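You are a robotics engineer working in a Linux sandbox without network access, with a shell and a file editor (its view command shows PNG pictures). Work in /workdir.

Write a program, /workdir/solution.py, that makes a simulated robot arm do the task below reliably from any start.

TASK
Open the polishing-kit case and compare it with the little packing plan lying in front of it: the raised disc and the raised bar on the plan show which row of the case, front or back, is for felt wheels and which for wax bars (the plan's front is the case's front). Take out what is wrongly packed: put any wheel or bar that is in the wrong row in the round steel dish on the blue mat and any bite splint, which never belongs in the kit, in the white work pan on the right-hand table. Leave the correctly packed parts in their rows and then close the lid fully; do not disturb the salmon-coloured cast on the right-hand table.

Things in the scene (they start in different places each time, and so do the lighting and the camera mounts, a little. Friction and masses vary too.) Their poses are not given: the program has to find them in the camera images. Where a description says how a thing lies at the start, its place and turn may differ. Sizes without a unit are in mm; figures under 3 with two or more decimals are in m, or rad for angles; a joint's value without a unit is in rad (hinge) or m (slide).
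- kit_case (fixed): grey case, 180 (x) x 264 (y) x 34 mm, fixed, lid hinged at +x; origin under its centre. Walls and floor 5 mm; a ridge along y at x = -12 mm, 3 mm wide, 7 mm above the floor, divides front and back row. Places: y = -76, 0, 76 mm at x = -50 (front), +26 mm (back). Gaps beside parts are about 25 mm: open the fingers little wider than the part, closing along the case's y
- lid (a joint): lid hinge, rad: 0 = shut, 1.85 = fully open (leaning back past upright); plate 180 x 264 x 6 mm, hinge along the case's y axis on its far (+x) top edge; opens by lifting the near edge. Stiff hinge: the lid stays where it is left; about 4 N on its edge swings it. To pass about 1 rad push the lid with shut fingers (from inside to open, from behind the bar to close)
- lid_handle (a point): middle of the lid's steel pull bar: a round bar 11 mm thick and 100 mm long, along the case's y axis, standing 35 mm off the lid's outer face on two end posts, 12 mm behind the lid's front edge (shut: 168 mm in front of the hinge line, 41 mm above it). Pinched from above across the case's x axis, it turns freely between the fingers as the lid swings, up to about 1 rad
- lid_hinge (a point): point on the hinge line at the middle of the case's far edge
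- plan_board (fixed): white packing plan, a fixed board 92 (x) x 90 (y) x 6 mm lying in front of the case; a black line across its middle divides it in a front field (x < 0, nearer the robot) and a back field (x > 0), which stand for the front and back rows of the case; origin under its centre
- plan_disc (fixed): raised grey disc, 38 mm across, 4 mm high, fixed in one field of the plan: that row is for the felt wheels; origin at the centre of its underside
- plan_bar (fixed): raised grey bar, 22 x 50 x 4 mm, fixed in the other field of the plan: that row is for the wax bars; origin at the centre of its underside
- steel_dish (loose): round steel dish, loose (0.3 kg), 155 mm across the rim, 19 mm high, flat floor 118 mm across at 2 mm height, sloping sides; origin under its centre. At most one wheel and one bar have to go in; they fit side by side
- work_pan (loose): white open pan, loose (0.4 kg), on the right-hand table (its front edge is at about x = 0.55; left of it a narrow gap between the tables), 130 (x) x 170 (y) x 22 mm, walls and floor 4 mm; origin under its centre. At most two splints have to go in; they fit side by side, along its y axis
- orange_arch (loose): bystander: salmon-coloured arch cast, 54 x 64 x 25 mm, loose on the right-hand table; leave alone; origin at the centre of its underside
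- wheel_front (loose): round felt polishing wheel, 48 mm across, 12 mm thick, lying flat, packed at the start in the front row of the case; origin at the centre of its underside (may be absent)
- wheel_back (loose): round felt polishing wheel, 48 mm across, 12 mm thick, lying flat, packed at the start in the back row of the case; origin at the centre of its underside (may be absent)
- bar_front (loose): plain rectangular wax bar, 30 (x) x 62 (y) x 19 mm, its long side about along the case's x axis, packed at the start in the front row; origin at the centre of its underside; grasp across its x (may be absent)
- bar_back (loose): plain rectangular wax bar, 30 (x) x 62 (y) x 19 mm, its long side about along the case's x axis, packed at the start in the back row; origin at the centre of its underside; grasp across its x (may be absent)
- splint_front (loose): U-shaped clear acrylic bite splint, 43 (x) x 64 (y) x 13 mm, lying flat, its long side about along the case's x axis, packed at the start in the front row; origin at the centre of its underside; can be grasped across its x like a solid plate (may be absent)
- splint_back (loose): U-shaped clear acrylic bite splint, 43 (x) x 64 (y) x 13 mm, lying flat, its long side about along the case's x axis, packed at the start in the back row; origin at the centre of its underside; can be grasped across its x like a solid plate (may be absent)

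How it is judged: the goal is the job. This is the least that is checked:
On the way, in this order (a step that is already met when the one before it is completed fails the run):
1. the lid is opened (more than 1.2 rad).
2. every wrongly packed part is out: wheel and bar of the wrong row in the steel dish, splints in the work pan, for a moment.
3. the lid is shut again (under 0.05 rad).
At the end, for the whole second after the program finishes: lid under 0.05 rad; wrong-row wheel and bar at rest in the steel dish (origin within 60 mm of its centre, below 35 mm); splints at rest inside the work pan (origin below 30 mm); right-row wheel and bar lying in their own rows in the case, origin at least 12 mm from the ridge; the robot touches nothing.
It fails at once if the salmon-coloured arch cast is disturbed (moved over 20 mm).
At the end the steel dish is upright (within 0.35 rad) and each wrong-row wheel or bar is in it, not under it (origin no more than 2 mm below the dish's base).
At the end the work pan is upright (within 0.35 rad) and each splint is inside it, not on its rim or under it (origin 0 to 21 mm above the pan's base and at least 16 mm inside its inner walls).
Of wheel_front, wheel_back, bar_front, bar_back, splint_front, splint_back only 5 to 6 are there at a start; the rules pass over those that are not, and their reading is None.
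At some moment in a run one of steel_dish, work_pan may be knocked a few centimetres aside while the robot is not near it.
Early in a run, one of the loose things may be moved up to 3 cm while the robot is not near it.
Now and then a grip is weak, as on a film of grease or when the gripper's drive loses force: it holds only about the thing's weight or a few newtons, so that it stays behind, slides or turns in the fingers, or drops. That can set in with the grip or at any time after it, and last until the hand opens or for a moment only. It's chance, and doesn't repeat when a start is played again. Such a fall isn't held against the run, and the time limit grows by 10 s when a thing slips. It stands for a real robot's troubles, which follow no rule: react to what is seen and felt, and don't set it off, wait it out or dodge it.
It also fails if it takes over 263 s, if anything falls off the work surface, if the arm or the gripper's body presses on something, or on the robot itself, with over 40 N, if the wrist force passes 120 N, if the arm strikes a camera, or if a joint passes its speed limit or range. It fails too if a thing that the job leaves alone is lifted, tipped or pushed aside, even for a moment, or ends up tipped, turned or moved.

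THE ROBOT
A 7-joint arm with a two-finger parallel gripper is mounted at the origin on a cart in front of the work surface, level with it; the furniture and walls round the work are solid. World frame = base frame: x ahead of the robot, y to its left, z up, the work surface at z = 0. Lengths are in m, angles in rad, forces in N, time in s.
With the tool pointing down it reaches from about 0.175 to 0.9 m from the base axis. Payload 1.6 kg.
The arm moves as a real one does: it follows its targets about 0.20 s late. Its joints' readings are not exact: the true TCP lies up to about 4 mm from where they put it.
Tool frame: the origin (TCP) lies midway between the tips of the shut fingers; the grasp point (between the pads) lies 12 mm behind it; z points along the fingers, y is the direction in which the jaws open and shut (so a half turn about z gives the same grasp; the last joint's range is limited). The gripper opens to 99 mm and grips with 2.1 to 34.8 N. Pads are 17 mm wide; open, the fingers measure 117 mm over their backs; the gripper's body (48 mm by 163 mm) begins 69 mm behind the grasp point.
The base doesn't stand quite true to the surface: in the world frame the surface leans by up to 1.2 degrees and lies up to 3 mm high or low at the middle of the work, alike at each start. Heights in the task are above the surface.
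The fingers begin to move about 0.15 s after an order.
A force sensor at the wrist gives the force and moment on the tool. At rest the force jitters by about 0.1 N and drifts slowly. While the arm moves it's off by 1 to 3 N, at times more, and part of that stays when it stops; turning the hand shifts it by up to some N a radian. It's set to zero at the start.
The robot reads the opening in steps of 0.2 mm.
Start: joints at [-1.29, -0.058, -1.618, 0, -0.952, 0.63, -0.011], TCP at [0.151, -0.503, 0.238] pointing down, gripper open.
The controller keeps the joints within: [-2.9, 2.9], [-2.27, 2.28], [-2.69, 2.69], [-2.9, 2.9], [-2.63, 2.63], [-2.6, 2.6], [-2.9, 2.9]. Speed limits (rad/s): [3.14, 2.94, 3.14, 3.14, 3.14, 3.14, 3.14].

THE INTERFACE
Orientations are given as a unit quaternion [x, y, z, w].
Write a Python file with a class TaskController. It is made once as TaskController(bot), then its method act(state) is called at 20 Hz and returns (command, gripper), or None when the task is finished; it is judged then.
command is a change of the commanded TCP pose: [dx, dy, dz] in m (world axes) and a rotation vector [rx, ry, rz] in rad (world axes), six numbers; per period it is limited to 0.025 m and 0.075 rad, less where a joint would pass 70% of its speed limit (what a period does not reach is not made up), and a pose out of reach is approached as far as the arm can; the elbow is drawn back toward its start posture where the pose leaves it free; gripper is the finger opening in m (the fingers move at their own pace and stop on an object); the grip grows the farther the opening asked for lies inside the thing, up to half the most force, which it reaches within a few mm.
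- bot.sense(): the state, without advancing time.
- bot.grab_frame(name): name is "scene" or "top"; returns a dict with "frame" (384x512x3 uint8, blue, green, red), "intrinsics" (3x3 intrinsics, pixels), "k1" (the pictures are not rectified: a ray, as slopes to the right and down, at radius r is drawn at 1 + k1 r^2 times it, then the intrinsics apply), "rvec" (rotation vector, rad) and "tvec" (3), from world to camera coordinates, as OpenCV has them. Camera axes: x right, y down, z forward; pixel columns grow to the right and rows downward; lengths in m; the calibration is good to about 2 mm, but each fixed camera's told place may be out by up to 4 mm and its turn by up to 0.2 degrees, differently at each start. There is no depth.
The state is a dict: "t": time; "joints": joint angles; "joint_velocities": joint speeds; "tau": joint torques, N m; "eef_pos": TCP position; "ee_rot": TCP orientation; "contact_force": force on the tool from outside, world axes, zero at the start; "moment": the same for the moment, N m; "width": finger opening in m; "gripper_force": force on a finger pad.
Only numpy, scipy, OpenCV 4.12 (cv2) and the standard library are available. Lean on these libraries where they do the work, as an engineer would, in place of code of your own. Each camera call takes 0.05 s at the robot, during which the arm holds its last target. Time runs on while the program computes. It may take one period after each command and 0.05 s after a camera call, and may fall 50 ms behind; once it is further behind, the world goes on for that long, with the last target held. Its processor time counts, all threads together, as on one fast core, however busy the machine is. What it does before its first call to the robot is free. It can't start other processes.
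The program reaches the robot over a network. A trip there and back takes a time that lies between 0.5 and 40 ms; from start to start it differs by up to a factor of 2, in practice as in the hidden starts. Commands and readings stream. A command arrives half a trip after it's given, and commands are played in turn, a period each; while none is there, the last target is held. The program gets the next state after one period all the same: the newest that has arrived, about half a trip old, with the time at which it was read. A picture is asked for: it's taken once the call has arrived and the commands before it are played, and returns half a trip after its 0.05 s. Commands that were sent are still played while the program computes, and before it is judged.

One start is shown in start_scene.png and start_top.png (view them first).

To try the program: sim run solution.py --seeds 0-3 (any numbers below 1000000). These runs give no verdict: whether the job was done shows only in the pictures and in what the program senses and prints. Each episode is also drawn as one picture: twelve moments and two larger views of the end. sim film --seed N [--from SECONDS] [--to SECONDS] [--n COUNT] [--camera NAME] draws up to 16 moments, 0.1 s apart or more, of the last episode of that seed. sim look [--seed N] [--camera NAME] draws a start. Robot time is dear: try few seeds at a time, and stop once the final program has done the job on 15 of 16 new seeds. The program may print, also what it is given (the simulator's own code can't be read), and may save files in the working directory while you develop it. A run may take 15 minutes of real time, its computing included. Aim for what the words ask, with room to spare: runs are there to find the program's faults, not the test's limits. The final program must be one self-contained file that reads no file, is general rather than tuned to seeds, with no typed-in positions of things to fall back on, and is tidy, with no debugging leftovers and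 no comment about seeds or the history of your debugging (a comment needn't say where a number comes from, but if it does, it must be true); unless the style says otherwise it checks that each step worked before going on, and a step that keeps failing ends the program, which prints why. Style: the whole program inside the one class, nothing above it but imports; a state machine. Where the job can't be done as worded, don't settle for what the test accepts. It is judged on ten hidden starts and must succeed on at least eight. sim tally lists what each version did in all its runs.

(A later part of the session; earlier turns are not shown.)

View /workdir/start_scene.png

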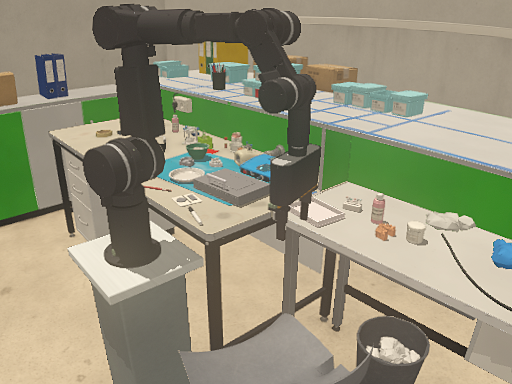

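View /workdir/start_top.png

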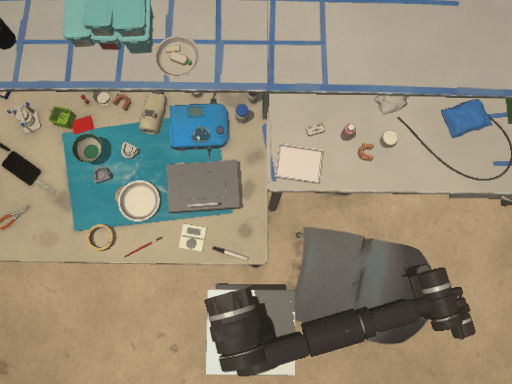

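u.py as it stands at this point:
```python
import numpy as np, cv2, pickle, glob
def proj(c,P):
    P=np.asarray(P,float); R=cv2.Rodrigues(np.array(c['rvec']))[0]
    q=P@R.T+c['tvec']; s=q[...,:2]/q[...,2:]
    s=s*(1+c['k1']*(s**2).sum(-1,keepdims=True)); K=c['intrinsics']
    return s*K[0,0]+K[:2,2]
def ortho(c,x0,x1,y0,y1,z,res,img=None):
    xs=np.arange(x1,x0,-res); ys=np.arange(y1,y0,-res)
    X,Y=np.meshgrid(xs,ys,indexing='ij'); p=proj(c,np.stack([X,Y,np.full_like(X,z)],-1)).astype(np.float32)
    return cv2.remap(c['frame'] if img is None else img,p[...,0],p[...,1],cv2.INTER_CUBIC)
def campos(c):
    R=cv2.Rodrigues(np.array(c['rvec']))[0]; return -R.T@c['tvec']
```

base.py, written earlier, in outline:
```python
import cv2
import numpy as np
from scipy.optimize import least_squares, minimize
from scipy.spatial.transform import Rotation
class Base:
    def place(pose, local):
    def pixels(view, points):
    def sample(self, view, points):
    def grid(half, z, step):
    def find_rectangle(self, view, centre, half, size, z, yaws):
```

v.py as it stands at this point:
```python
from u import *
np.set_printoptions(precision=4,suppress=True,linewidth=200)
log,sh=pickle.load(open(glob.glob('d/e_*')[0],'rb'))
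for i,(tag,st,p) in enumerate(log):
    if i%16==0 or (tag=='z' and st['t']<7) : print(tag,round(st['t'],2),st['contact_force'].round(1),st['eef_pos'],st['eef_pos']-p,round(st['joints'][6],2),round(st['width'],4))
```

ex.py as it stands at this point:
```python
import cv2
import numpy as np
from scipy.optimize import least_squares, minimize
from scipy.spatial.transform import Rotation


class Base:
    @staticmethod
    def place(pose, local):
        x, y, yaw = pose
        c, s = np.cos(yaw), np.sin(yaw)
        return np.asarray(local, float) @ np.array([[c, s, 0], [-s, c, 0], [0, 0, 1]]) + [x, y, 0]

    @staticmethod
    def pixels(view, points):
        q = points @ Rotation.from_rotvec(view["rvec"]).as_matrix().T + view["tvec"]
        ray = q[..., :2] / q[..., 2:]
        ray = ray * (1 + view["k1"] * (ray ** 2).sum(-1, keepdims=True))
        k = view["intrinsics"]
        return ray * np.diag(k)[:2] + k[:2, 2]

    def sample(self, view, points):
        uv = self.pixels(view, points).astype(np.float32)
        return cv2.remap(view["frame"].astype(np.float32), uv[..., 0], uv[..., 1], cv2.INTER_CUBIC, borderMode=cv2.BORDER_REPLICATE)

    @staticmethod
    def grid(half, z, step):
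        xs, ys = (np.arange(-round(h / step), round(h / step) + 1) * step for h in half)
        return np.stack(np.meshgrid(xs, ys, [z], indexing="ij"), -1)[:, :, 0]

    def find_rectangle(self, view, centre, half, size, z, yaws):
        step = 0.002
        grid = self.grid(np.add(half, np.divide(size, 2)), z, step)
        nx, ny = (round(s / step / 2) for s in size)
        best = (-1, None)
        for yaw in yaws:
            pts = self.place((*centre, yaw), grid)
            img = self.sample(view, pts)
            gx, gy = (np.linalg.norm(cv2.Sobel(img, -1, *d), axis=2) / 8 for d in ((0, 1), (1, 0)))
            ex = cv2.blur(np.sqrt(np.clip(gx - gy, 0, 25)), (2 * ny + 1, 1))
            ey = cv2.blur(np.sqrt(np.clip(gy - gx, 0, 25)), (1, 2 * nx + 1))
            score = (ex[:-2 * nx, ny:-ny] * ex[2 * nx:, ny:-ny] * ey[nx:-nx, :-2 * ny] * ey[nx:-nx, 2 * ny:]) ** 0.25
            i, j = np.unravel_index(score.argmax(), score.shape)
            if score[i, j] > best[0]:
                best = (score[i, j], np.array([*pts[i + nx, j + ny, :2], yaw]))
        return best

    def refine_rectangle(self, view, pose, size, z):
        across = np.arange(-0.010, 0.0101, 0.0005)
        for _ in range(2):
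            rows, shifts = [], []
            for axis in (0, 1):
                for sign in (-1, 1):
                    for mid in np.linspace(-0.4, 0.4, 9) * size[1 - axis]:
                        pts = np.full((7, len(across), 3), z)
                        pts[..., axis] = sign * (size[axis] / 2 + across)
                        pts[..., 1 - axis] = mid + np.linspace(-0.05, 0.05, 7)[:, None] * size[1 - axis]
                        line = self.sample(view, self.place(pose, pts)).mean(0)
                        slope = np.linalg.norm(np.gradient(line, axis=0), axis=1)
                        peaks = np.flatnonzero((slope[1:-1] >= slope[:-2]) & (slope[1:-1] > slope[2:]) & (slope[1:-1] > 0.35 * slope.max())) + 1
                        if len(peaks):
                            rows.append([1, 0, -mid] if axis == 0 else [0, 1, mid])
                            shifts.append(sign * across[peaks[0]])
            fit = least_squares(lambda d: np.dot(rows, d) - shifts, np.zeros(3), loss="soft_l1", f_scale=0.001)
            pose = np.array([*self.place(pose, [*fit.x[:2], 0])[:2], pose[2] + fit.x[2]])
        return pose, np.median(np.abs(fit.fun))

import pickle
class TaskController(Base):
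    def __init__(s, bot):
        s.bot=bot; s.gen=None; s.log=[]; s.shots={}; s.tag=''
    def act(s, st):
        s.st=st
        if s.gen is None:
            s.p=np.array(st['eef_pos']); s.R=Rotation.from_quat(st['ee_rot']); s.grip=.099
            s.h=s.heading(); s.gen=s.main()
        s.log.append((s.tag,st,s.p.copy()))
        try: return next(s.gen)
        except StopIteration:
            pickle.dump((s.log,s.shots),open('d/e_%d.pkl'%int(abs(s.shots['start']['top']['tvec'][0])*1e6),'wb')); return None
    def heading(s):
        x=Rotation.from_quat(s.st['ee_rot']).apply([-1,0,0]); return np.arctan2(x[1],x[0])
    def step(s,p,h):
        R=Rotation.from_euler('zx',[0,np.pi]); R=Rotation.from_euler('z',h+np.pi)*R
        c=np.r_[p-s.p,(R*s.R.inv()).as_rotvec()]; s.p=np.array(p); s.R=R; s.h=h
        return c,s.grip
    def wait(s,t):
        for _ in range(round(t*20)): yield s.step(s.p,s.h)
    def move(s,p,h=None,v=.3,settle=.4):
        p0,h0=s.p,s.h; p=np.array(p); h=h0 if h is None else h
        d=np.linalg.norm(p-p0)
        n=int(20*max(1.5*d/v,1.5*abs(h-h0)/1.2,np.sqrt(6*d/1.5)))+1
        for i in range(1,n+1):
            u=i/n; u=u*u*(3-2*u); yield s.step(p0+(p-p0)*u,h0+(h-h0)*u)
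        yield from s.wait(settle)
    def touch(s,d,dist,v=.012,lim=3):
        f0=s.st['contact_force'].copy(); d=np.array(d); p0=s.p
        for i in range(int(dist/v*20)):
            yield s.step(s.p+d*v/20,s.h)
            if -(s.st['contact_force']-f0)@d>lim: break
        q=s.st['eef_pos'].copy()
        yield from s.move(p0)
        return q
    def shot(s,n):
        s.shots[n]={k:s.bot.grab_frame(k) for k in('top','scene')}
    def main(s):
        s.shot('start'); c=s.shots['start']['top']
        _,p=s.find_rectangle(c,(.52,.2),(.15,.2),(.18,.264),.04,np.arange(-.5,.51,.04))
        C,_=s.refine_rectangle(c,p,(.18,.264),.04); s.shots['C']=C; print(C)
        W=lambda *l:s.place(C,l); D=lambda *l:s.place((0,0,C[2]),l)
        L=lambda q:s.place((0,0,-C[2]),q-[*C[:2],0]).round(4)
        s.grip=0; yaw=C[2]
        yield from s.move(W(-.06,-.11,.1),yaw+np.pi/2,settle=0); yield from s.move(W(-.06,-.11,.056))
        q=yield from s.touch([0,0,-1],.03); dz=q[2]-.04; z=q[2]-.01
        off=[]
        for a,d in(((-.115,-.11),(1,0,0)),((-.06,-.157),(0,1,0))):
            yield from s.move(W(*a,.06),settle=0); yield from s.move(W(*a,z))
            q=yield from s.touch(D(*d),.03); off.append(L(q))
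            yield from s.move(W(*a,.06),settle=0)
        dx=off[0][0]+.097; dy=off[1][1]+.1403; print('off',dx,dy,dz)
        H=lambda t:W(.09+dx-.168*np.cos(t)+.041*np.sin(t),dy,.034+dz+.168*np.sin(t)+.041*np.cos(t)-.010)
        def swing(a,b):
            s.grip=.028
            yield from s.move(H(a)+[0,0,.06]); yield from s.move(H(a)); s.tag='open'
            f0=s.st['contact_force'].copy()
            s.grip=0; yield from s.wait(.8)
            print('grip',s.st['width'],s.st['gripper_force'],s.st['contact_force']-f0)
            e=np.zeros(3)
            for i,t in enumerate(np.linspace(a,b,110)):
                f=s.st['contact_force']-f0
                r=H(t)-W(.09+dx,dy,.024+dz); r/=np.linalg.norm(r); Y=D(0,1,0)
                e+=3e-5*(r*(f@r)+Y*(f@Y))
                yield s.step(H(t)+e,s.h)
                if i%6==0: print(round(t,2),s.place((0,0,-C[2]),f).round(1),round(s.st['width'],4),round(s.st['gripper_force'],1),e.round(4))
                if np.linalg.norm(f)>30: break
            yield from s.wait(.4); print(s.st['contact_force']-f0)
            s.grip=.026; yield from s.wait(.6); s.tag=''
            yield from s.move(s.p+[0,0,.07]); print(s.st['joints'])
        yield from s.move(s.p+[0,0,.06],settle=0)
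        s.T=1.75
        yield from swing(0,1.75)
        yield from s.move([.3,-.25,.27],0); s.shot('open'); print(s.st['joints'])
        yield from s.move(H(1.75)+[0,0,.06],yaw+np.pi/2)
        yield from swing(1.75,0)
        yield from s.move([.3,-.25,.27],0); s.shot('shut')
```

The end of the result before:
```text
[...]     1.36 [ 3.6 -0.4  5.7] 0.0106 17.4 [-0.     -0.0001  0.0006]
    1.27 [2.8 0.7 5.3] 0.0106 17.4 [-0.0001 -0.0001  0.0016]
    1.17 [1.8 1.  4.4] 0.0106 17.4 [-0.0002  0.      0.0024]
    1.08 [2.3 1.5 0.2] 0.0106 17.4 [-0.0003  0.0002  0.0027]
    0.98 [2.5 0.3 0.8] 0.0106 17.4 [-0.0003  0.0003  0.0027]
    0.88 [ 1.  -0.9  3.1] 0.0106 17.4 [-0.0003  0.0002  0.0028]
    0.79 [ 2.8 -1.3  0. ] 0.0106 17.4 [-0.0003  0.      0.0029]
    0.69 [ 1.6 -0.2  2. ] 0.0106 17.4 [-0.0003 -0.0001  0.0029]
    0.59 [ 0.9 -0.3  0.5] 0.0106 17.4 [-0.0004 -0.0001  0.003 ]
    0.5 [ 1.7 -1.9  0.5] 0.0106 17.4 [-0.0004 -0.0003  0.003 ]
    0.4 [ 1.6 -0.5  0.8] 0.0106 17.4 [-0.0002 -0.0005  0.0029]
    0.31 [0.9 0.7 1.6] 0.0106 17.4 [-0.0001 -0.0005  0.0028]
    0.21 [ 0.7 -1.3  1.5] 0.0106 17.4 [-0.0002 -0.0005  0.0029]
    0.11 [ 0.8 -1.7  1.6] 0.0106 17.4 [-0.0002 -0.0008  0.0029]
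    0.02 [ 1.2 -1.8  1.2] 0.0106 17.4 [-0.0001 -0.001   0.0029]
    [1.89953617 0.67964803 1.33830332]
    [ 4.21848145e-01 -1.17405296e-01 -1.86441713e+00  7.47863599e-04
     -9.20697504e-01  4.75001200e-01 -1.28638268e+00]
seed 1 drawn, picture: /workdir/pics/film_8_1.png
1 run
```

```bash
cd /workdir; cat > v.py <<'E'
from u import *
from base import *
b=Base()
log,sh=pickle.load(open(glob.glob('d/e_*')[0],'rb'))
C=sh['C']
im=b.sample(sh['open']['top'],b.place(C,b.grid((.2,.2),.012,.0005)))[::-1,::-1].clip(0,255).astype(np.uint8)
z=lambda i:cv2.resize(i,(800,800),interpolation=0)
cv2.imwrite('a.png',np.vstack([np.hstack([im[:800,:800],z(sh['open']['top']['frame'][130:230,140:240])]),np.hstack([z(sh['open']['scene']['frame'][110:220,170:280]),z(sh['shut']['scene']['frame'][110:220,170:280])])]))
E
python3 v.py
```

View /workdir/a.png

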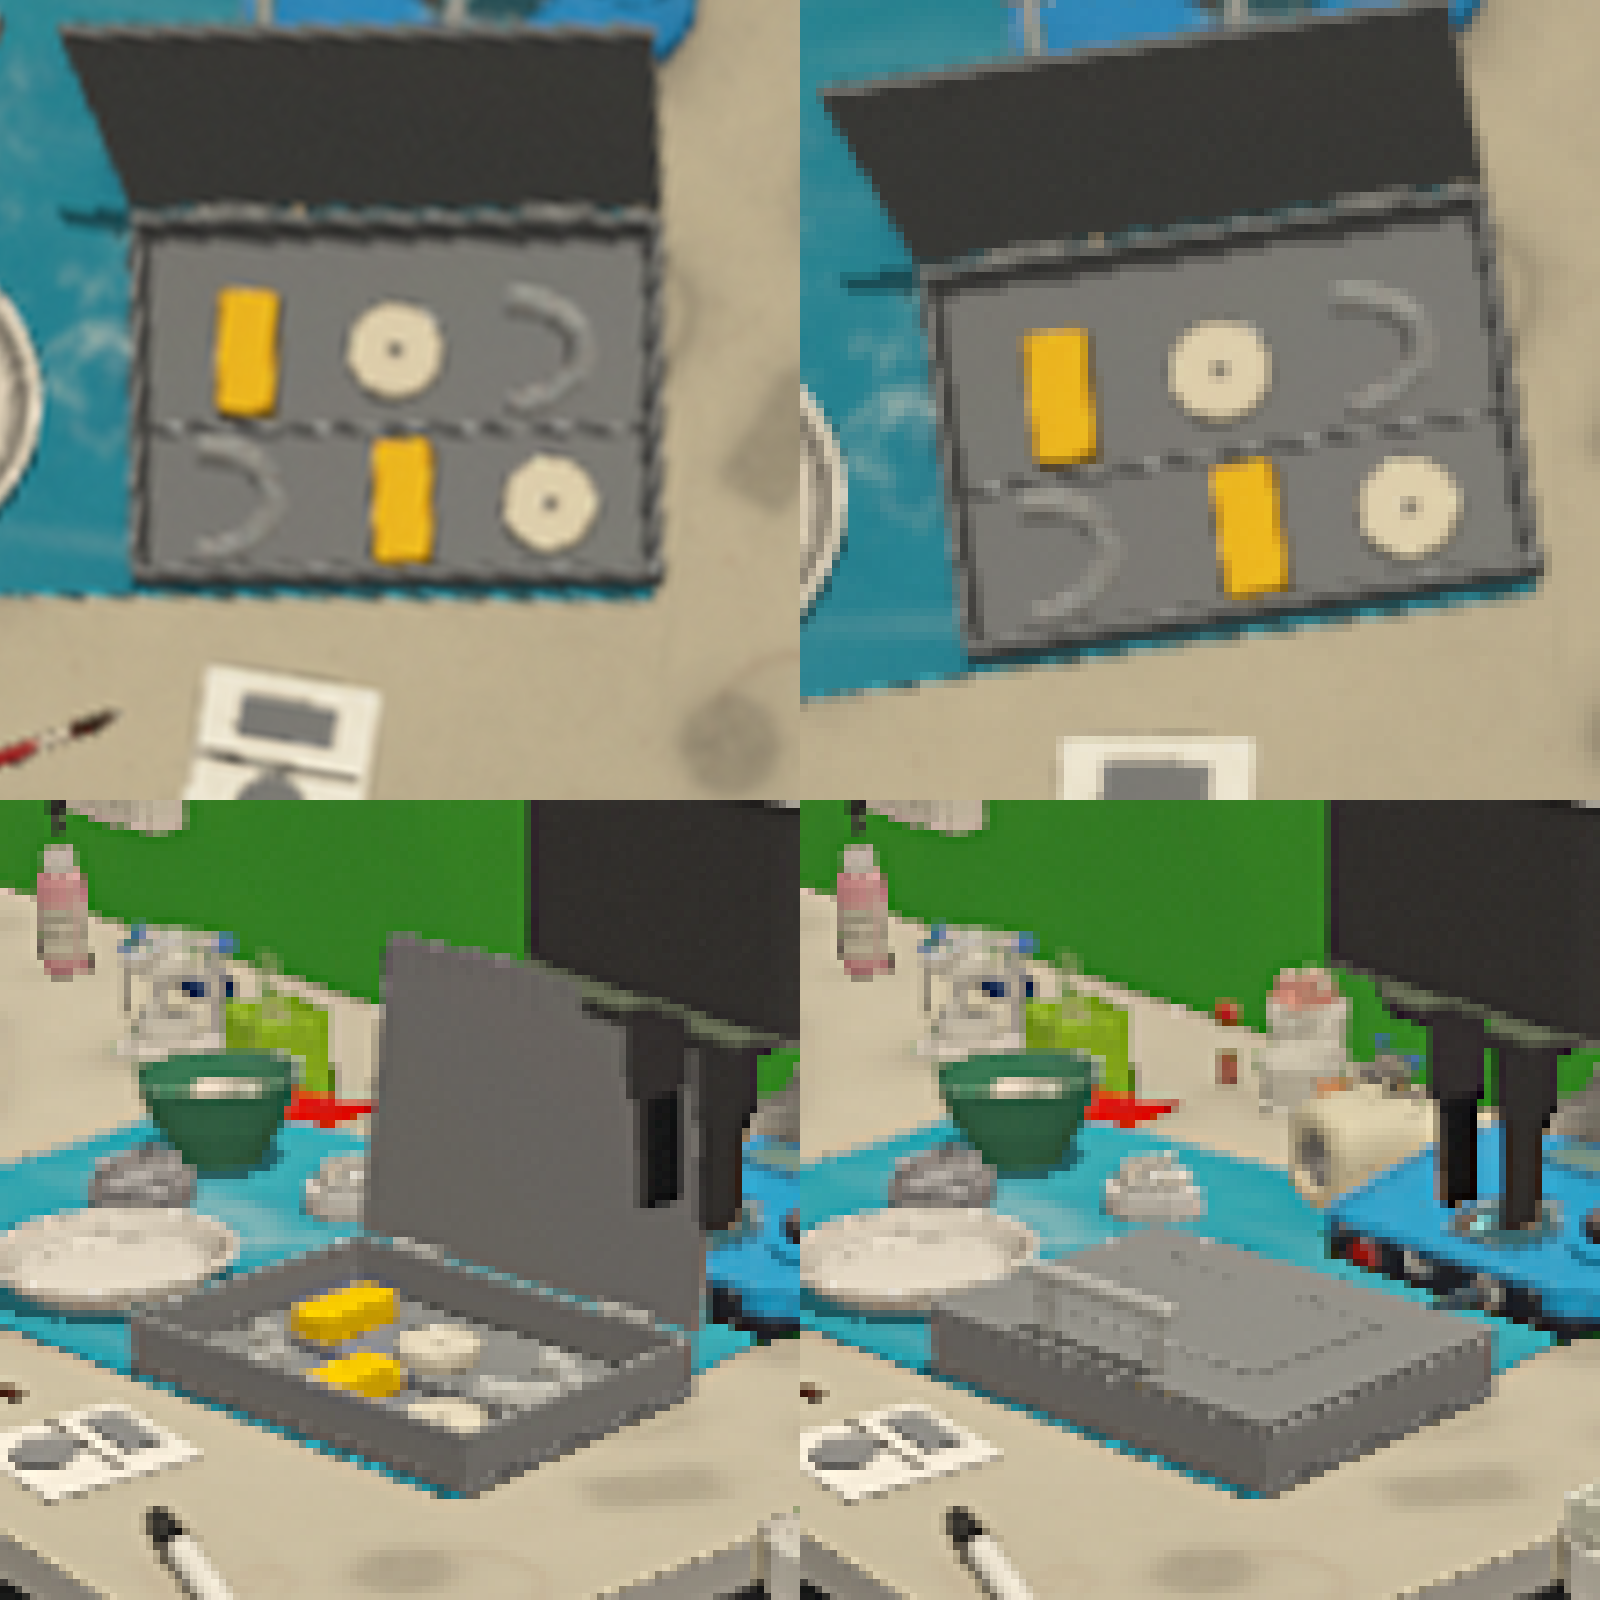

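```bash
cd /workdir; python3 - <<'E'
s=open('ex.py').read()
i=s.index("        yield from swing(0,1.75)")
s=s[:i]+'''        yield from swing(0,1.77)
        yield from s.move([.27,-.12,.27],0); s.shot('near')
        yield from s.move([.17,-.42,.24],-.8); s.shot('open')
'''
s=s.replace(".041*np.cos(t)-.010",".041*np.cos(t)-.017").replace(".024+dz",".017+dz").replace("i%6==0","i%27==0")
open('ex.py','w').write(s)
E
sim run ex.py --seeds 2-6 | grep -v '^    \[' ; cat > v.py <<'E'
from u import *
from base import *
b=Base(); ims=[]
for f in sorted(glob.glob('d/e_*')):
  log,sh=pickle.load(open(f,'rb'))
  C=sh['C']
  for k in ('near','open'):
    if k in sh: ims.append(b.sample(sh[k]['top'],b.place(C,b.grid((.11,.15),.012,.0005)))[::-1,::-1].clip(0,255).astype(np.uint8))
ims+=[ims[0]*0]
cv2.imwrite('a.png',np.vstack([np.hstack(ims[i:i+3]) for i in(0,3,6,9)]))
E
python3 v.py
```

View /workdir/a.png

```text
seed 2: ran (31.84 s, 0.25 s of it while the program computed)
  peaks (forces smoothed over 0.04 s; joint_speed as a share of its limit): {'wrist_N': 15.21, 'joint_speed': 0.25}
  printed:
    off -0.003500000000000003 -0.0010999999999999899 0.0020276977749636507
    grip 0.010578 17.399605214595795 [-1.0324263  -1.71025049  6.48276761]
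    0.0 [-0.8 -1.8  6.5] 0.0106 17.4 [-0.0001 -0.      0.    ]
    0.44 [-5.2  0.6 -0.7] 0.0106 17.4 [-0.0009  0.0011  0.0006]
    0.88 [-5.1  0.4  1.5] 0.0106 17.4 [-0.0026  0.0017  0.003 ]
    1.32 [-3.4 -1.   5.5] 0.0106 17.4 [-0.0036  0.0016  0.0073]
    1.75 [-2.2 -0.4  1.1] 0.0106 17.4 [-0.0032  0.0016  0.0098]
     -8.03506992e-01  8.28596326e-01 -1.19684248e+00]
seed 3: ran (32.97 s, 0.23 s of it while the program computed)
  peaks (forces smoothed over 0.04 s; joint_speed as a share of its limit): {'wrist_N': 14.48, 'joint_speed': 0.24}
  printed:
    off 0.002600000000000005 0.003799999999999998 0.002546625033325499
    grip 0.010578 17.399692833423615 [-1.29738917 -0.99640322  6.11076191]
    0.0 [-1.3 -1.   6.1] 0.0106 17.4 [-0.0001 -0.      0.    ]
    0.44 [-5.5  1.1 -1.7] 0.0106 17.4 [-0.0008  0.0008  0.0005]
    0.88 [-5.9  0.6  2.2] 0.0106 17.4 [-0.0026  0.0014  0.0029]
    1.32 [-4.3  0.   4.6] 0.0106 17.4 [-0.0035  0.0013  0.0069]
    1.75 [-2.6 -0.9  0.8] 0.0106 17.4 [-0.0031  0.0014  0.0094]
     -8.11492824e-01  8.17253441e-01 -1.35425624e+00]
seed 4: ran (32.82 s, 0.23 s of it while the program computed)
  peaks (forces smoothed over 0.04 s; joint_speed as a share of its limit): {'wrist_N': 13.39, 'joint_speed': 0.24}
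  printed:
    off 0.006400000000000003 0.0015000000000000013 0.002427574611838658
    grip 0.010578 17.39875763654709 [-1.73166993 -1.25860463  6.35177   ]
    0.0 [-1.6 -1.5  6.4] 0.0106 17.4 [-0.0001 -0.      0.    ]
    0.44 [-5.   0.9 -0.5] 0.0106 17.4 [-0.001   0.001   0.0007]
    0.88 [-5.9  0.5  2. ] 0.0106 17.4 [-0.0027  0.0018  0.0029]
    1.32 [-3.5 -1.   5.3] 0.0106 17.4 [-0.0036  0.0019  0.0069]
    1.75 [-2.5  0.4  0.2] 0.0106 17.4 [-0.0032  0.0019  0.0094]
     -7.81930932e-01  8.60891014e-01 -1.24703911e+00]
seed 5: ran (32.53 s, 0.23 s of it while the program computed)
  peaks (forces smoothed over 0.04 s; joint_speed as a share of its limit): {'wrist_N': 13.05, 'joint_speed': 0.24}
  printed:
    off 0.003600000000000006 0.0005000000000000004 0.0023882575634577505
    grip 0.010578 17.37169325351715 [-3.35213254 -0.90328047  5.67927894]
    0.0 [-3.3 -1.1  5.7] 0.0106 17.4 [-0.0001 -0.      0.    ]
    0.44 [-4.9  0.6 -1. ] 0.0106 17.4 [-0.0018  0.0009  0.001 ]
    0.88 [-4.5  1.4  1.9] 0.0106 17.4 [-0.0034  0.0018  0.0031]
    1.32 [-3.7  0.9  5.5] 0.0106 17.4 [-0.0042  0.0027  0.0072]
    1.75 [-2.2  1.1  1.7] 0.0106 17.4 [-0.0038  0.0036  0.0098]
     -7.91922020e-01  8.46446968e-01 -1.26822881e+00]
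seed 6: ran (32.43 s, 0.27 s of it while the program computed)
  peaks (forces smoothed over 0.04 s; joint_speed as a share of its limit): {'wrist_N': 15.47, 'joint_speed': 0.24}
  printed:
    off 0.000899999999999998 0.001700000000000007 0.0026330725929789092
    grip 0.010578 17.381060421466827 [-3.34426198 -1.24230307  5.42389354]
    0.0 [-3.3 -1.4  5.4] 0.0106 17.4 [-0.0001 -0.      0.    ]
    0.44 [-5.6  1.1 -1.2] 0.0106 17.4 [-0.0017  0.0009  0.0009]
    0.88 [-5.2  1.3  1.6] 0.0106 17.4 [-0.0034  0.0018  0.0031]
    1.32 [-3.8  1.   4.6] 0.0106 17.4 [-0.0043  0.0025  0.0071]
    1.75 [-1.8  0.1  1.4] 0.0106 17.4 [-0.004   0.0031  0.009 ]
     -8.08549148e-01  8.20927487e-01 -1.33532291e+00]
seed 2 drawn, picture: /workdir/pics/film_13_2.png
seed 3 drawn, picture: /workdir/pics/film_13_3.png
seed 4 drawn, picture: /workdir/pics/film_13_4.png
seed 5 drawn, picture: /workdir/pics/film_13_5.png
seed 6 drawn, picture: /workdir/pics/film_13_6.png
5 run
```

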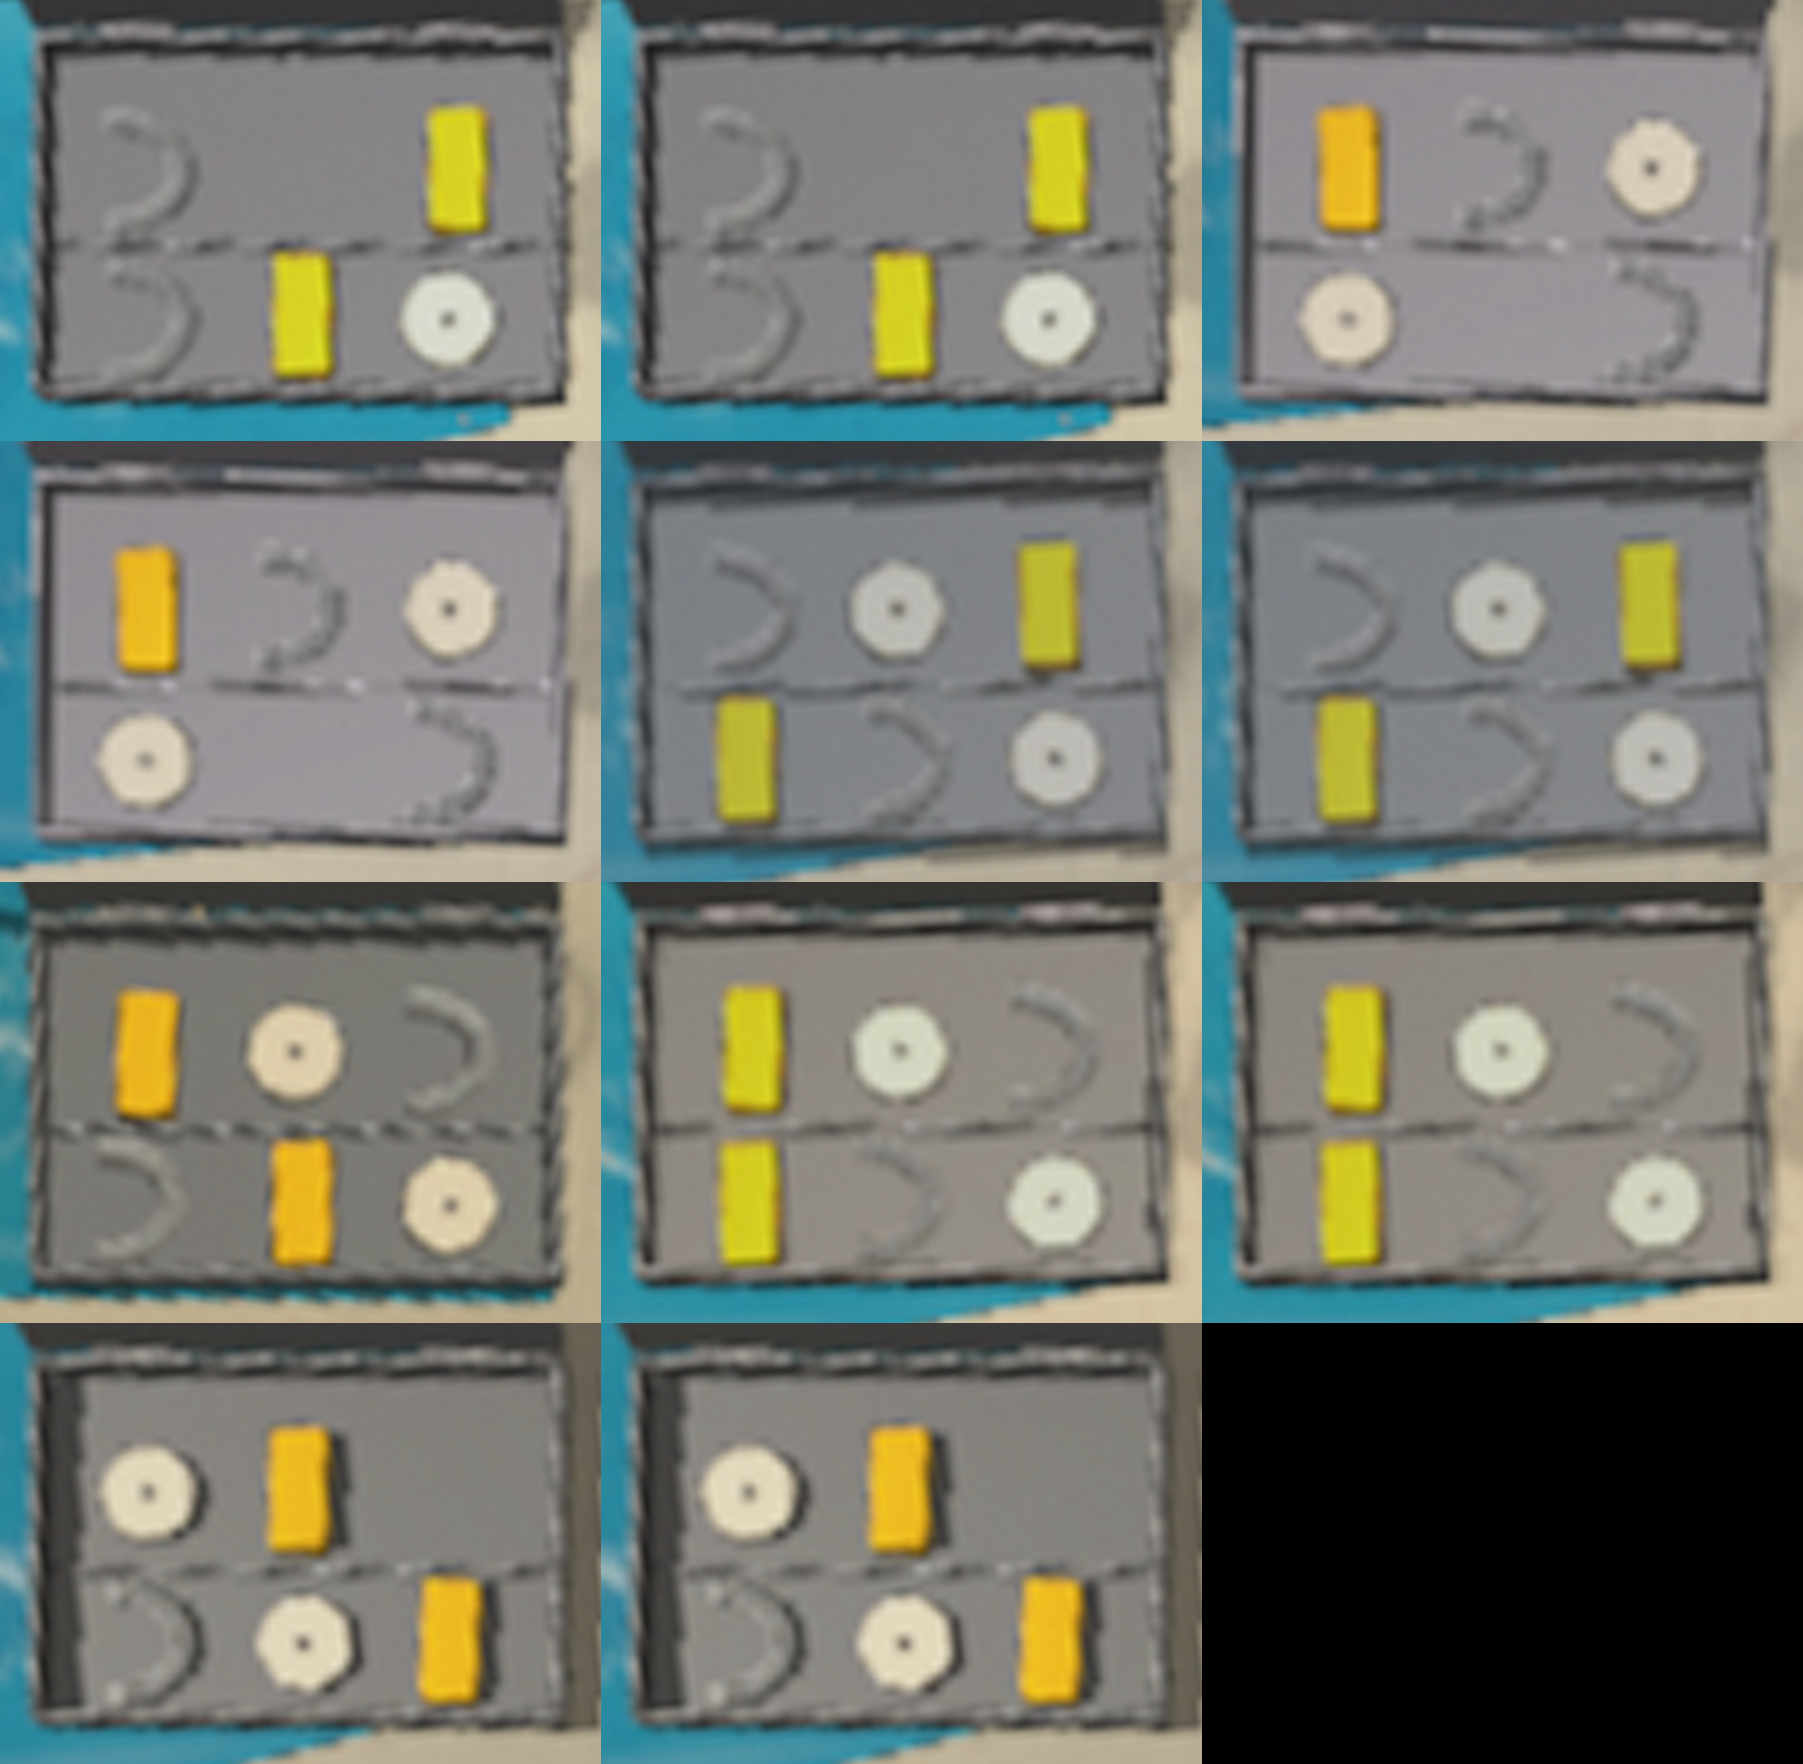

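```bash
cd /workdir; cat > m.py <<'E'
from u import *
from base import *
class M(Base):
    STEP=0.0015
    @staticmethod
    def box_distance(points, shape):
        hx, hy, r = shape
        d = np.abs(points[..., :2]) - [hx - r, hy - r]
        return np.linalg.norm(np.maximum(d, 0), axis=-1) + np.minimum(d.max(-1), 0) - r
    def directions(self, img, soft):
        gx, gy = (cv2.Scharr(img, -1, *d, scale=1/32).reshape(*img.shape[:2], -1) for d in ((0, 1), (1, 0)))
        a, b = (gx * gx - gy * gy).sum(-1), 2 * (gx * gy).sum(-1)
        return np.stack([a, b]) / (np.hypot(a, b) + soft ** 2)
    def template(self, kind, yaw):
        shape = self.SH[kind]
        reach = np.hypot(*shape[:2]) + .006
        pts = self.place((0, 0, -yaw), self.grid((reach, reach), 0, self.STEP))
        if kind == 'splint':
            x, y = pts[..., 0], pts[..., 1] + 0.0195
            level = np.hypot(x / .0265, y / .036)
            dist = (level - 1) * .03
            weight = np.exp(-(dist / .006) ** 4) * (y > 0)
        else:
            dist = self.box_distance(pts, shape)
            weight = np.exp(-(dist / .0025) ** 2)
        return (self.directions(dist.astype(np.float32), 1e-6) * weight / weight.sum()).astype(np.float32)
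    SH=dict(splint=(.032,.0215,.005),bar=(.031,.015,.002),wheel=(.024,.024,.024),dish=(.0775,)*3,pan=(.063,.083,0),case=(.09,.132,0),plan=(.046,.045,0))
    def match(self, view, kind, frame, half, z, turns, soft):
        temps=[self.template(kind,t) for t in turns]
        n=temps[0].shape[1]//2
        pts=self.place(frame,self.grid(np.add(half,n*self.STEP),z,self.STEP))
        f=self.directions(self.sample(view,pts),soft)
        f=np.ascontiguousarray(f.transpose(1,2,0))
        sc=np.array([cv2.matchTemplate(f,np.ascontiguousarray(t.transpose(1,2,0)),cv2.TM_CCORR) for t in temps])
        k,i,j=np.unravel_index(sc.argmax(),sc.shape)
        return sc[k,i,j],np.array([*pts[i+n,j+n,:2],frame[2]+turns[k]])
if __name__=='__main__':
  b=M(); import time
  np.set_printoptions(precision=1,suppress=True,linewidth=200)
  for f in sorted(glob.glob('d/e_*')):
    log,sh=pickle.load(open(f,'rb')); C=sh['C']; v=sh['open']['top']; print(f)
    loc=lambda p:b.place((0,0,-C[2]),[p[0]-C[0],p[1]-C[1],0])[:2]*1e3
    for x in(.026,-.05):
      for y in(.076,0,-.076):
        fr=(*b.place(C,[x,y,0])[:2],C[2]); o=''
        for kind,z,turns,soft in(('bar',.018,np.arange(-.2,.21,.05),4),('wheel',.014,[0],4),('splint',.011,np.r_[np.arange(-.2,.21,.1),np.arange(-.2,.21,.1)+np.pi],1.0)):
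            s,p=b.match(v,kind,fr,(.01,.01),z,turns,soft)
            o+='%s %.2f %-14s %5.2f | '%(kind,s,loc(p)-[x*1e3,y*1e3],p[2]-C[2])
        print(o, np.median(b.sample(v,b.place(fr,b.grid((.012,.01),.015,.002))).reshape(-1,3),0))
    v=sh['start']['top']; t=time.time()
    s,p=b.match(v,'case',(.52,.2,0),(.12,.15),.04,np.arange(-.4,.41,.025),3);print('case %.2f'%s,loc(p),p[2]-C[2],time.time()-t)
    for kind,fr,half,z,turns in(('dish',(.5,.45,0),(.17,.2),.019,[0]),('pan',(.63,-.2,0),(.1,.17),.015,np.arange(-.5,.51,.04)),('plan',(*b.place(C,[-.19,0,0])[:2],0),(.08,.16),.006,np.arange(-.5,.51,.05))):
        t=time.time(); s,p=b.match(v,kind,fr,half,z,turns,3);print(kind,'%.2f'%s,p*1e3,time.time()-t)
E
python3 m.py
```

```text
d/e_104.pkl
bar 0.21 [-10.5   7.5]  -0.10 | wheel 0.35 [-1.5  7.5]     0.00 | splint 0.54 [ 0.  -4.5]     3.24 |  [131.  129.9 131.3]
bar 0.09 [ -9.  -10.5]  -0.15 | wheel 0.07 [-10.5  10.5]   0.00 | splint 0.14 [-10.5   6. ]   3.04 |  [132.4 131.2 133. ]
bar 0.90 [-1.5 -3. ]    -0.00 | wheel 0.25 [7.5 1.5]       0.00 | splint 0.36 [10.5 -6. ]     3.34 |  [ 36.  207.8 212.8]
bar 0.26 [0. 6.]        -0.00 | wheel 0.36 [0. 6.]         0.00 | splint 0.63 [ 0. -6.]       3.14 |  [133.2 132.  133.2]
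bar 0.88 [ 1.5 -1.5]    -0.00 | wheel 0.26 [10.5  3. ]     0.00 | splint 0.39 [-10.5  -1.5]   2.94 |  [ 36.1 208.8 212.8]
bar 0.31 [-10.5   6. ]  -0.15 | wheel 0.78 [-0.  3.]       0.00 | splint 0.71 [-0.  9.]       0.20 |  [201.5 216.  212.8]
case 0.85 [-0.9 -2.7] -0.0011999904466252764 0.3523862361907959
dish 0.91 [473.  457.5   0. ] 0.02797722816467285
pan 0.79 [ 619.5 -195.5   60. ] 0.17604827880859375
plan 0.58 [ 326.7  226.  -150. ] 0.08778619766235352
d/e_1885.pkl
bar 0.90 [-1.5  0. ]     0.05 | wheel 0.28 [9. 3.]         0.00 | splint 0.42 [10.5 -3. ]     3.34 |  [ 35.6 187.1 235.2]
bar 0.26 [-7.5  3. ]    -0.00 | wheel 0.33 [-3.  0.]       0.00 | splint 0.50 [-0.  -7.5]     3.34 |  [149.3 146.  149.8]
bar 0.26 [-6. -6.]      -0.00 | wheel 0.72 [-0.  0.]       0.00 | splint 0.69 [-1.5 -7.5]     2.94 |  [185.2 206.  217.1]
bar 0.31 [10.5 -1.5]    -0.00 | wheel 0.69 [0. 0.]         0.00 | splint 0.71 [ 0.  -7.5]     3.14 |  [185.  206.1 217.2]
bar 0.21 [-1.5 -9. ]    -0.00 | wheel 0.16 [-10.5  -1.5]   0.00 | splint 0.25 [-10.5   6. ]   0.20 |  [154.1 149.8 154.4]
bar 0.28 [-1.5 -7.5]     0.05 | wheel 0.31 [7.5 1.5]       0.00 | splint 0.49 [-6. -6.]       3.24 |  [154.8 151.4 155.2]
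case 0.85 [ 0.5 -1.6] -0.002021852104436707 0.38219571113586426
dish 0.89 [498.5 402.    0. ] 0.031496524810791016
pan 0.73 [ 615.  -174.5  -60. ] 0.1835768222808838
plan 0.50 [ 320.5  238.5 -150. ] 0.0937962532043457
d/e_24735.pkl
bar 0.21 [-9.   4.5]    -0.10 | wheel 0.36 [-1.5  7.5]     0.00 | splint 0.64 [-6. -3.]       3.04 |  [133.9 129.5 125.9]
bar 0.26 [-10.5   0. ]  -0.20 | wheel 0.74 [-1.5  1.5]     0.00 | splint 0.71 [-1.5 10.5]     0.00 |  [180.4 186.1 187. ]
bar 0.86 [0.  1.5]       0.05 | wheel 0.23 [10.5  7.5]     0.00 | splint 0.33 [10.5  6. ]    -0.20 |  [ 50.7 186.5 188. ]
bar 0.87 [ 0. -0.]      -0.00 | wheel 0.25 [10.5  4.5]     0.00 | splint 0.40 [10.5 -1.5]     3.34 |  [ 52.5 184.8 187.9]
bar 0.22 [-7.5  4.5]    -0.15 | wheel 0.33 [0. 6.]         0.00 | splint 0.49 [ 1.5 -6. ]     3.14 |  [136.  133.  130.6]
bar 0.33 [-6.  -7.5]     0.05 | wheel 0.72 [ 1.5 -1.5]     0.00 | splint 0.69 [-1.5 -7.5]     2.94 |  [181.  187.3 188.2]
case 0.81 [-0.5 -1.6] 0.01656846674850751 0.3483395576477051
dish 0.90 [495.5 403.5   0. ] 0.030950307846069336
pan 0.79 [ 625.5 -297.5 -100. ] 0.18826913833618164
plan 0.54 [ 336.7  242.5 -100. ] 0.09240007400512695
d/e_2677.pkl
bar 0.90 [-3.  0.]      -0.05 | wheel 0.26 [-10.5   6. ]   0.00 | splint 0.34 [-10.5   3. ]   0.20 |  [ 31.  181.5 235.1]
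bar 0.25 [-10.5   0. ]  -0.10 | wheel 0.85 [-1.5  1.5]     0.00 | splint 0.73 [-1.5 10.5]    -0.10 |  [171.  205.6 221. ]
bar 0.17 [ 0.  10.5]    -0.05 | wheel 0.41 [-4.5 10.5]     0.00 | splint 0.66 [ 1.5 -1.5]     3.14 |  [115.9 121.2 122.5]
bar 0.21 [-9.  10.5]    -0.05 | wheel 0.32 [-3.  10.5]     0.00 | splint 0.56 [0. 3.]         3.14 |  [115.1 120.7 122.3]
bar 0.89 [-1.5 -1.5]    -0.00 | wheel 0.26 [-10.5   6. ]   0.00 | splint 0.42 [-10.5  -1.5]   2.94 |  [ 30.9 183.3 236.3]
bar 0.28 [-9.  10.5]    -0.20 | wheel 0.83 [-1.5  1.5]     0.00 | splint 0.71 [-1.5 -7.5]     3.04 |  [171.  205.9 221.1]
case 0.78 [-3.3 -1.5] -0.012238313599325312 0.38527703285217285
dish 0.91 [473. 471.   0.] 0.030133962631225586
pan 0.85 [ 613.5 -180.5  -20. ] 0.17110252380371094
plan 0.84 [318.3 252.5 -50. ] 0.08883070945739746
d/e_800.pkl
bar 0.88 [-1.5 -3. ]    -0.00 | wheel 0.28 [-10.5  -0. ]   0.00 | splint 0.41 [10.5 -6. ]     3.34 |  [ 32.5 201.2 209.5]
bar 0.29 [-10.5  -9. ]   0.20 | wheel 0.78 [-1.5 -0. ]     0.00 | splint 0.67 [-3.  -7.5]     2.94 |  [190.5 212.6 209.5]
bar 0.18 [-7.5 10.5]    -0.10 | wheel 0.30 [-6.   1.5]     0.00 | splint 0.58 [-0. -6.]       3.34 |  [130.1 138.7 143.9]
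bar 0.90 [-1.5 -1.5]     0.05 | wheel 0.26 [-10.5   1.5]   0.00 | splint 0.43 [-10.5  -3. ]   2.94 |  [ 32.8 202.4 209.5]
bar 0.19 [-9.  3.]      -0.20 | wheel 0.26 [ 1.5 10.5]     0.00 | splint 0.50 [ 1.5 -4.5]     3.14 |  [131.9 139.9 145. ]
bar 0.24 [-10.5  -6. ]   0.05 | wheel 0.71 [-0.  -1.5]     0.00 | splint 0.67 [ 1.5 -9. ]     3.24 |  [191.1 212.9 209.8]
case 0.86 [-0.9 -4.2] -0.0049245840238477945 0.3933393955230713
dish 0.86 [504.5 424.5   0. ] 0.030152320861816406
pan 0.81 [ 610.5 -248.   140. ] 0.17893528938293457
plan 0.58 [ 316.7  248.9 -200. ] 0.0904092788696289
d/e_9447.pkl
bar 0.28 [-10.5  10.5]  -0.20 | wheel 0.82 [-1.5 -0. ]     0.00 | splint 0.76 [ -3.  -10.5]   2.94 |  [187.5 215.9 225.1]
bar 0.89 [0. 0.]        -0.00 | wheel 0.44 [10.5 -4.5]     0.00 | splint 0.47 [10.5 -9. ]     3.34 |  [ 33.7 189.9 238.3]
bar 0.08 [-10.5   1.5]  -0.05 | wheel 0.06 [-10.5   3. ]   0.00 | splint 0.12 [-10.5   0. ]   2.94 |  [125.2 130.5 132.9]
bar 0.36 [-9. -6.]      -0.10 | wheel 0.46 [0. 3.]         0.00 | splint 0.68 [ -1.5 -10.5]   3.14 |  [133.3 138.9 141. ]
bar 0.30 [-9.   4.5]    -0.05 | wheel 0.80 [ 0.  -1.5]     0.00 | splint 0.72 [  0.  -10.5]   3.14 |  [188.  216.6 225.6]
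bar 0.86 [1.5 1.5]      -0.05 | wheel 0.35 [-9. -3.]       0.00 | splint 0.41 [10.5 -6. ]     3.34 |  [ 33.  189.6 238.5]
case 0.83 [-0.9 -0.2] -0.00515505038588468 0.3716745376586914
dish 0.92 [476.  475.5   0. ] 0.03197479248046875
pan 0.71 [ 625.5 -246.5  140. ] 0.1806941032409668
plan 0.74 [ 335.3  254.3 -200. ] 0.08992719650268555
```

```bash
cd /workdir; cat > v.py <<'E'
from m import *
b=M(); ims=[]; S={'104':[(.026,.076),(-.05,.076)],'1885':[(.026,0),(-.05,-.076)],'24735':[(.026,.076),(-.05,0)],'2677':[(.026,-.076),(-.05,.076)],'800':[(.026,-.076),(-.05,0)],'9447':[(-.05,.076)]}
for k,l in S.items():
  log,sh=pickle.load(open('d/e_%s.pkl'%k,'rb')); C=sh['C']
  for x,y in l:
    im=b.sample(sh['open']['top'],b.place(C,b.grid((.045,.045),.011,.0003)+[x,y,0]))[::-1,::-1]
    im=((im-np.median(im.reshape(-1,3),0))*4+128).clip(0,255).astype(np.uint8).copy()
    cv2.rectangle(im,(150-72,150-107),(150+72,150+107),(0,0,255)); ims.append(im)
ims.append(np.mean(ims,0).astype(np.uint8))
cv2.imwrite('a.png',np.vstack([np.hstack(ims[i:i+4]) for i in(0,4,8)]))
E
python3 v.py
```

View /workdir/a.png

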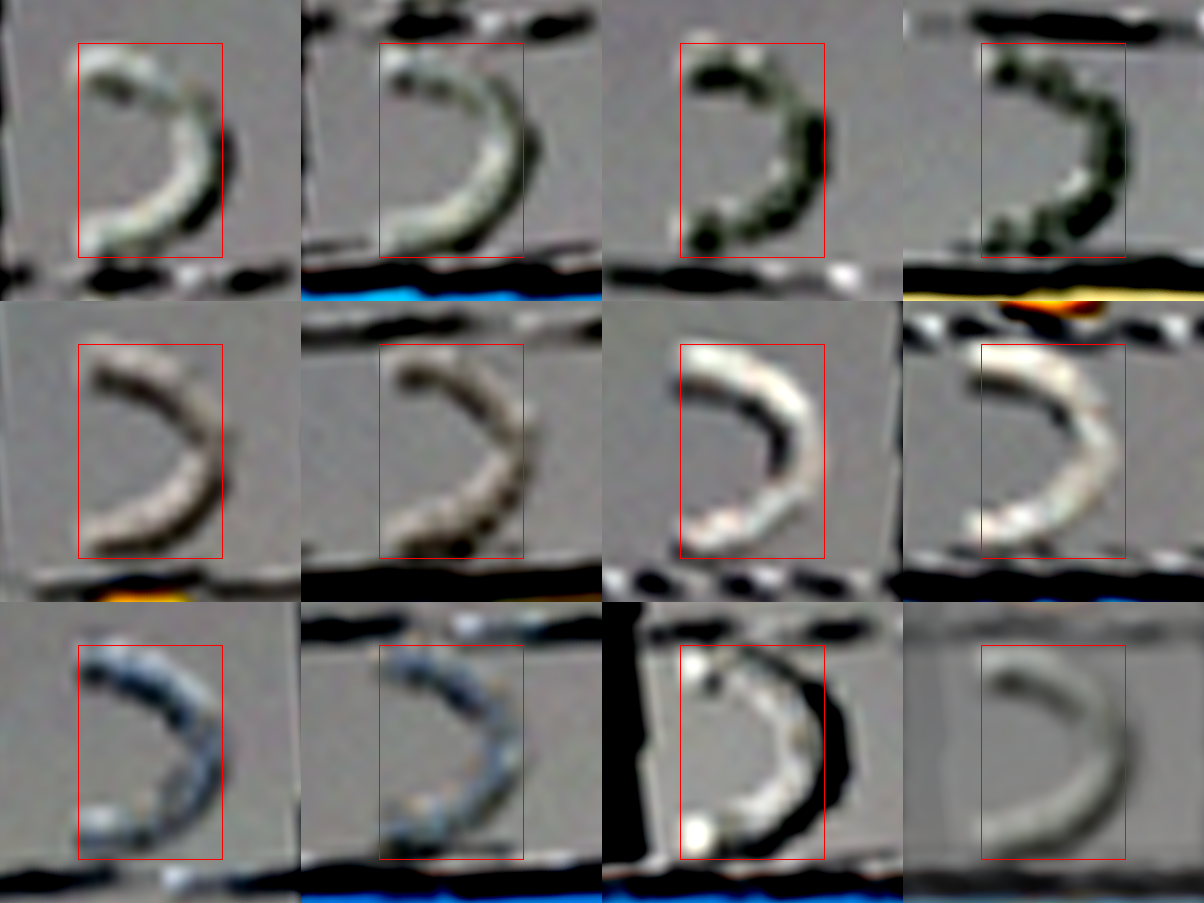

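```bash
cd /workdir; cat > v.py <<'E'
from m import *
np.set_printoptions(precision=1,suppress=True,linewidth=200)
b=M(); S={'104':[(.026,.076),(-.05,.076)],'1885':[(.026,0),(-.05,-.076)],'24735':[(.026,.076),(-.05,0)],'2677':[(.026,-.076),(-.05,.076)],'800':[(.026,-.076),(-.05,0)],'9447':[(-.05,.076),(.026,-.076)]}
def band(yaw):
    pts=b.place((0,0,-yaw),b.grid((.045,.045),0,.0015)); x,y=pts[...,0],pts[...,1]+.017
    d=np.where(y>0,np.abs(np.hypot(x/.0265,y/.034)-1)*.03,np.hypot(np.abs(x)-.0265,y))
    a=(d<.0055)*1.; s=((d>.0065)&(d<.014))*1.
    return (a/a.sum()-s/s.sum()).astype(np.float32)
for k,l in S.items():
  log,sh=pickle.load(open('d/e_%s.pkl'%k,'rb')); C=sh['C']
  for x,y in l:
    im=b.sample(sh['open']['top'],b.place(C,b.grid((.06,.06),.011,.0015)+[x,y,0]))
    bg=cv2.medianBlur(im.clip(0,255).astype(np.uint8),31); o=''
    for sat in(5,8,14):
      dev=np.clip(np.abs(im-bg).max(-1)/sat,0,1).astype(np.float32)
      T=np.arange(-.4,.41,.1); T=np.r_[T,T+np.pi]
      sc=np.array([cv2.matchTemplate(dev,band(t),cv2.TM_CCORR) for t in T]); a,i,j=np.unravel_index(sc.argmax(),sc.shape)
      o+='%.2f %5.1f %5.1f %.2f | '%(sc.max(),(i-10)*1.5,(j-10)*1.5,T[a])
    print(k,o)
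E
python3 v.py
```

```text
104 0.38   1.5   3.0 3.14 | 0.41   0.0   1.5 3.14 | 0.38   0.0   1.5 3.14 | 
104 0.24  -3.0  -4.5 3.34 | 0.27  -3.0  -4.5 3.34 | 0.27  -3.0  -4.5 3.34 | 
1885 0.38  -3.0  -1.5 2.74 | 0.46   0.0   0.0 3.04 | 0.51  -1.5   0.0 3.14 | 
1885 0.24  -1.5   0.0 3.24 | 0.34  -1.5   0.0 3.24 | 0.43  -3.0   0.0 3.14 | 
24735 0.42   3.0   1.5 3.14 | 0.42   3.0   0.0 3.14 | 0.38  -1.5   0.0 3.04 | 
24735 0.30   0.0  -3.0 3.54 | 0.35  -3.0  -3.0 3.24 | 0.35  -4.5  -3.0 3.14 | 
2677 0.51   3.0   1.5 3.14 | 0.56   3.0   1.5 3.14 | 0.57   3.0   3.0 3.14 | 
2677 0.36   4.5   4.5 3.14 | 0.43   4.5   4.5 3.14 | 0.46   4.5   6.0 3.14 | 
800 0.40   3.0   0.0 3.14 | 0.48   0.0   0.0 3.14 | 0.47  -1.5   0.0 3.14 | 
800 0.29  -3.0   1.5 3.14 | 0.36  -3.0   1.5 3.14 | 0.33  -4.5   0.0 3.14 | 
9447 0.18  -1.5  -9.0 3.34 | 0.22  -1.5  -9.0 2.84 | 0.27  -4.5  -9.0 2.74 | 
9447 0.06 -15.0   9.0 3.04 | 0.05 -15.0   7.5 3.04 | 0.05 -15.0   4.5 3.14 |
```

```bash
cd /workdir; python3 - <<'E'
s=open('v.py').read()
s=s.replace("for sat in(5,8,14):","for sat,w in((14,.5),(20,.5),(14,.3),(10,.4)):").replace("dev=np.clip(np.abs(im-bg).max(-1)/sat,0,1)","dev=np.maximum(np.clip((im-bg).max(-1)/sat,0,1),w*np.clip((bg-im).max(-1)/sat,0,1))")
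open('v.py','w').write(s)
E
python3 v.py
```

```text
104 0.41   1.5   3.0 3.14 | 0.32   1.5   3.0 3.14 | 0.45   1.5   4.5 3.14 | 0.48   3.0   4.5 3.24 | 
104 0.22   4.5   0.0 3.14 | 0.15   4.5   0.0 3.14 | 0.25   4.5   1.5 3.14 | 0.29   4.5   1.5 3.14 | 
1885 0.22   1.5   1.5 3.04 | 0.21   0.0   0.0 3.04 | 0.16   4.5   4.5 3.14 | 0.21   4.5   4.5 3.14 | 
1885 0.15   0.0   3.0 3.14 | 0.16   0.0   0.0 3.24 | 0.11  10.5  -1.5 3.44 | 0.13  10.5  -1.5 3.44 | 
24735 0.33   3.0   1.5 3.14 | 0.23   1.5   1.5 3.14 | 0.35   4.5   1.5 3.14 | 0.41   4.5   1.5 3.14 | 
24735 0.18   3.0   0.0 3.14 | 0.11  10.5   3.0 3.34 | 0.20   4.5   0.0 3.14 | 0.26   4.5   0.0 3.14 | 
2677 0.65   1.5   1.5 3.14 | 0.57   1.5   1.5 3.14 | 0.68   1.5   1.5 3.14 | 0.69   3.0   1.5 3.14 | 
2677 0.62   4.5   4.5 3.14 | 0.55   4.5   4.5 3.14 | 0.68   4.5   4.5 3.14 | 0.67   4.5   4.5 3.14 | 
800 0.27   3.0   0.0 3.14 | 0.20   0.0   0.0 2.94 | 0.24   4.5   1.5 3.14 | 0.30   4.5   1.5 3.14 | 
800 0.13 -12.0   0.0 2.74 | 0.11 -10.5   0.0 2.84 | 0.11 -10.5  -9.0 0.40 | 0.13  -9.0 -10.5 0.40 | 
9447 0.20 -10.5 -13.5 3.14 | 0.17 -10.5 -13.5 3.14 | 0.25   0.0   9.0 3.24 | 0.25   3.0   6.0 3.44 | 
9447 0.02 -15.0  15.0 2.94 | 0.00   9.0  -6.0 -0.40 | 0.02 -13.5  15.0 3.04 | 0.03 -15.0  15.0 2.94 |
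```

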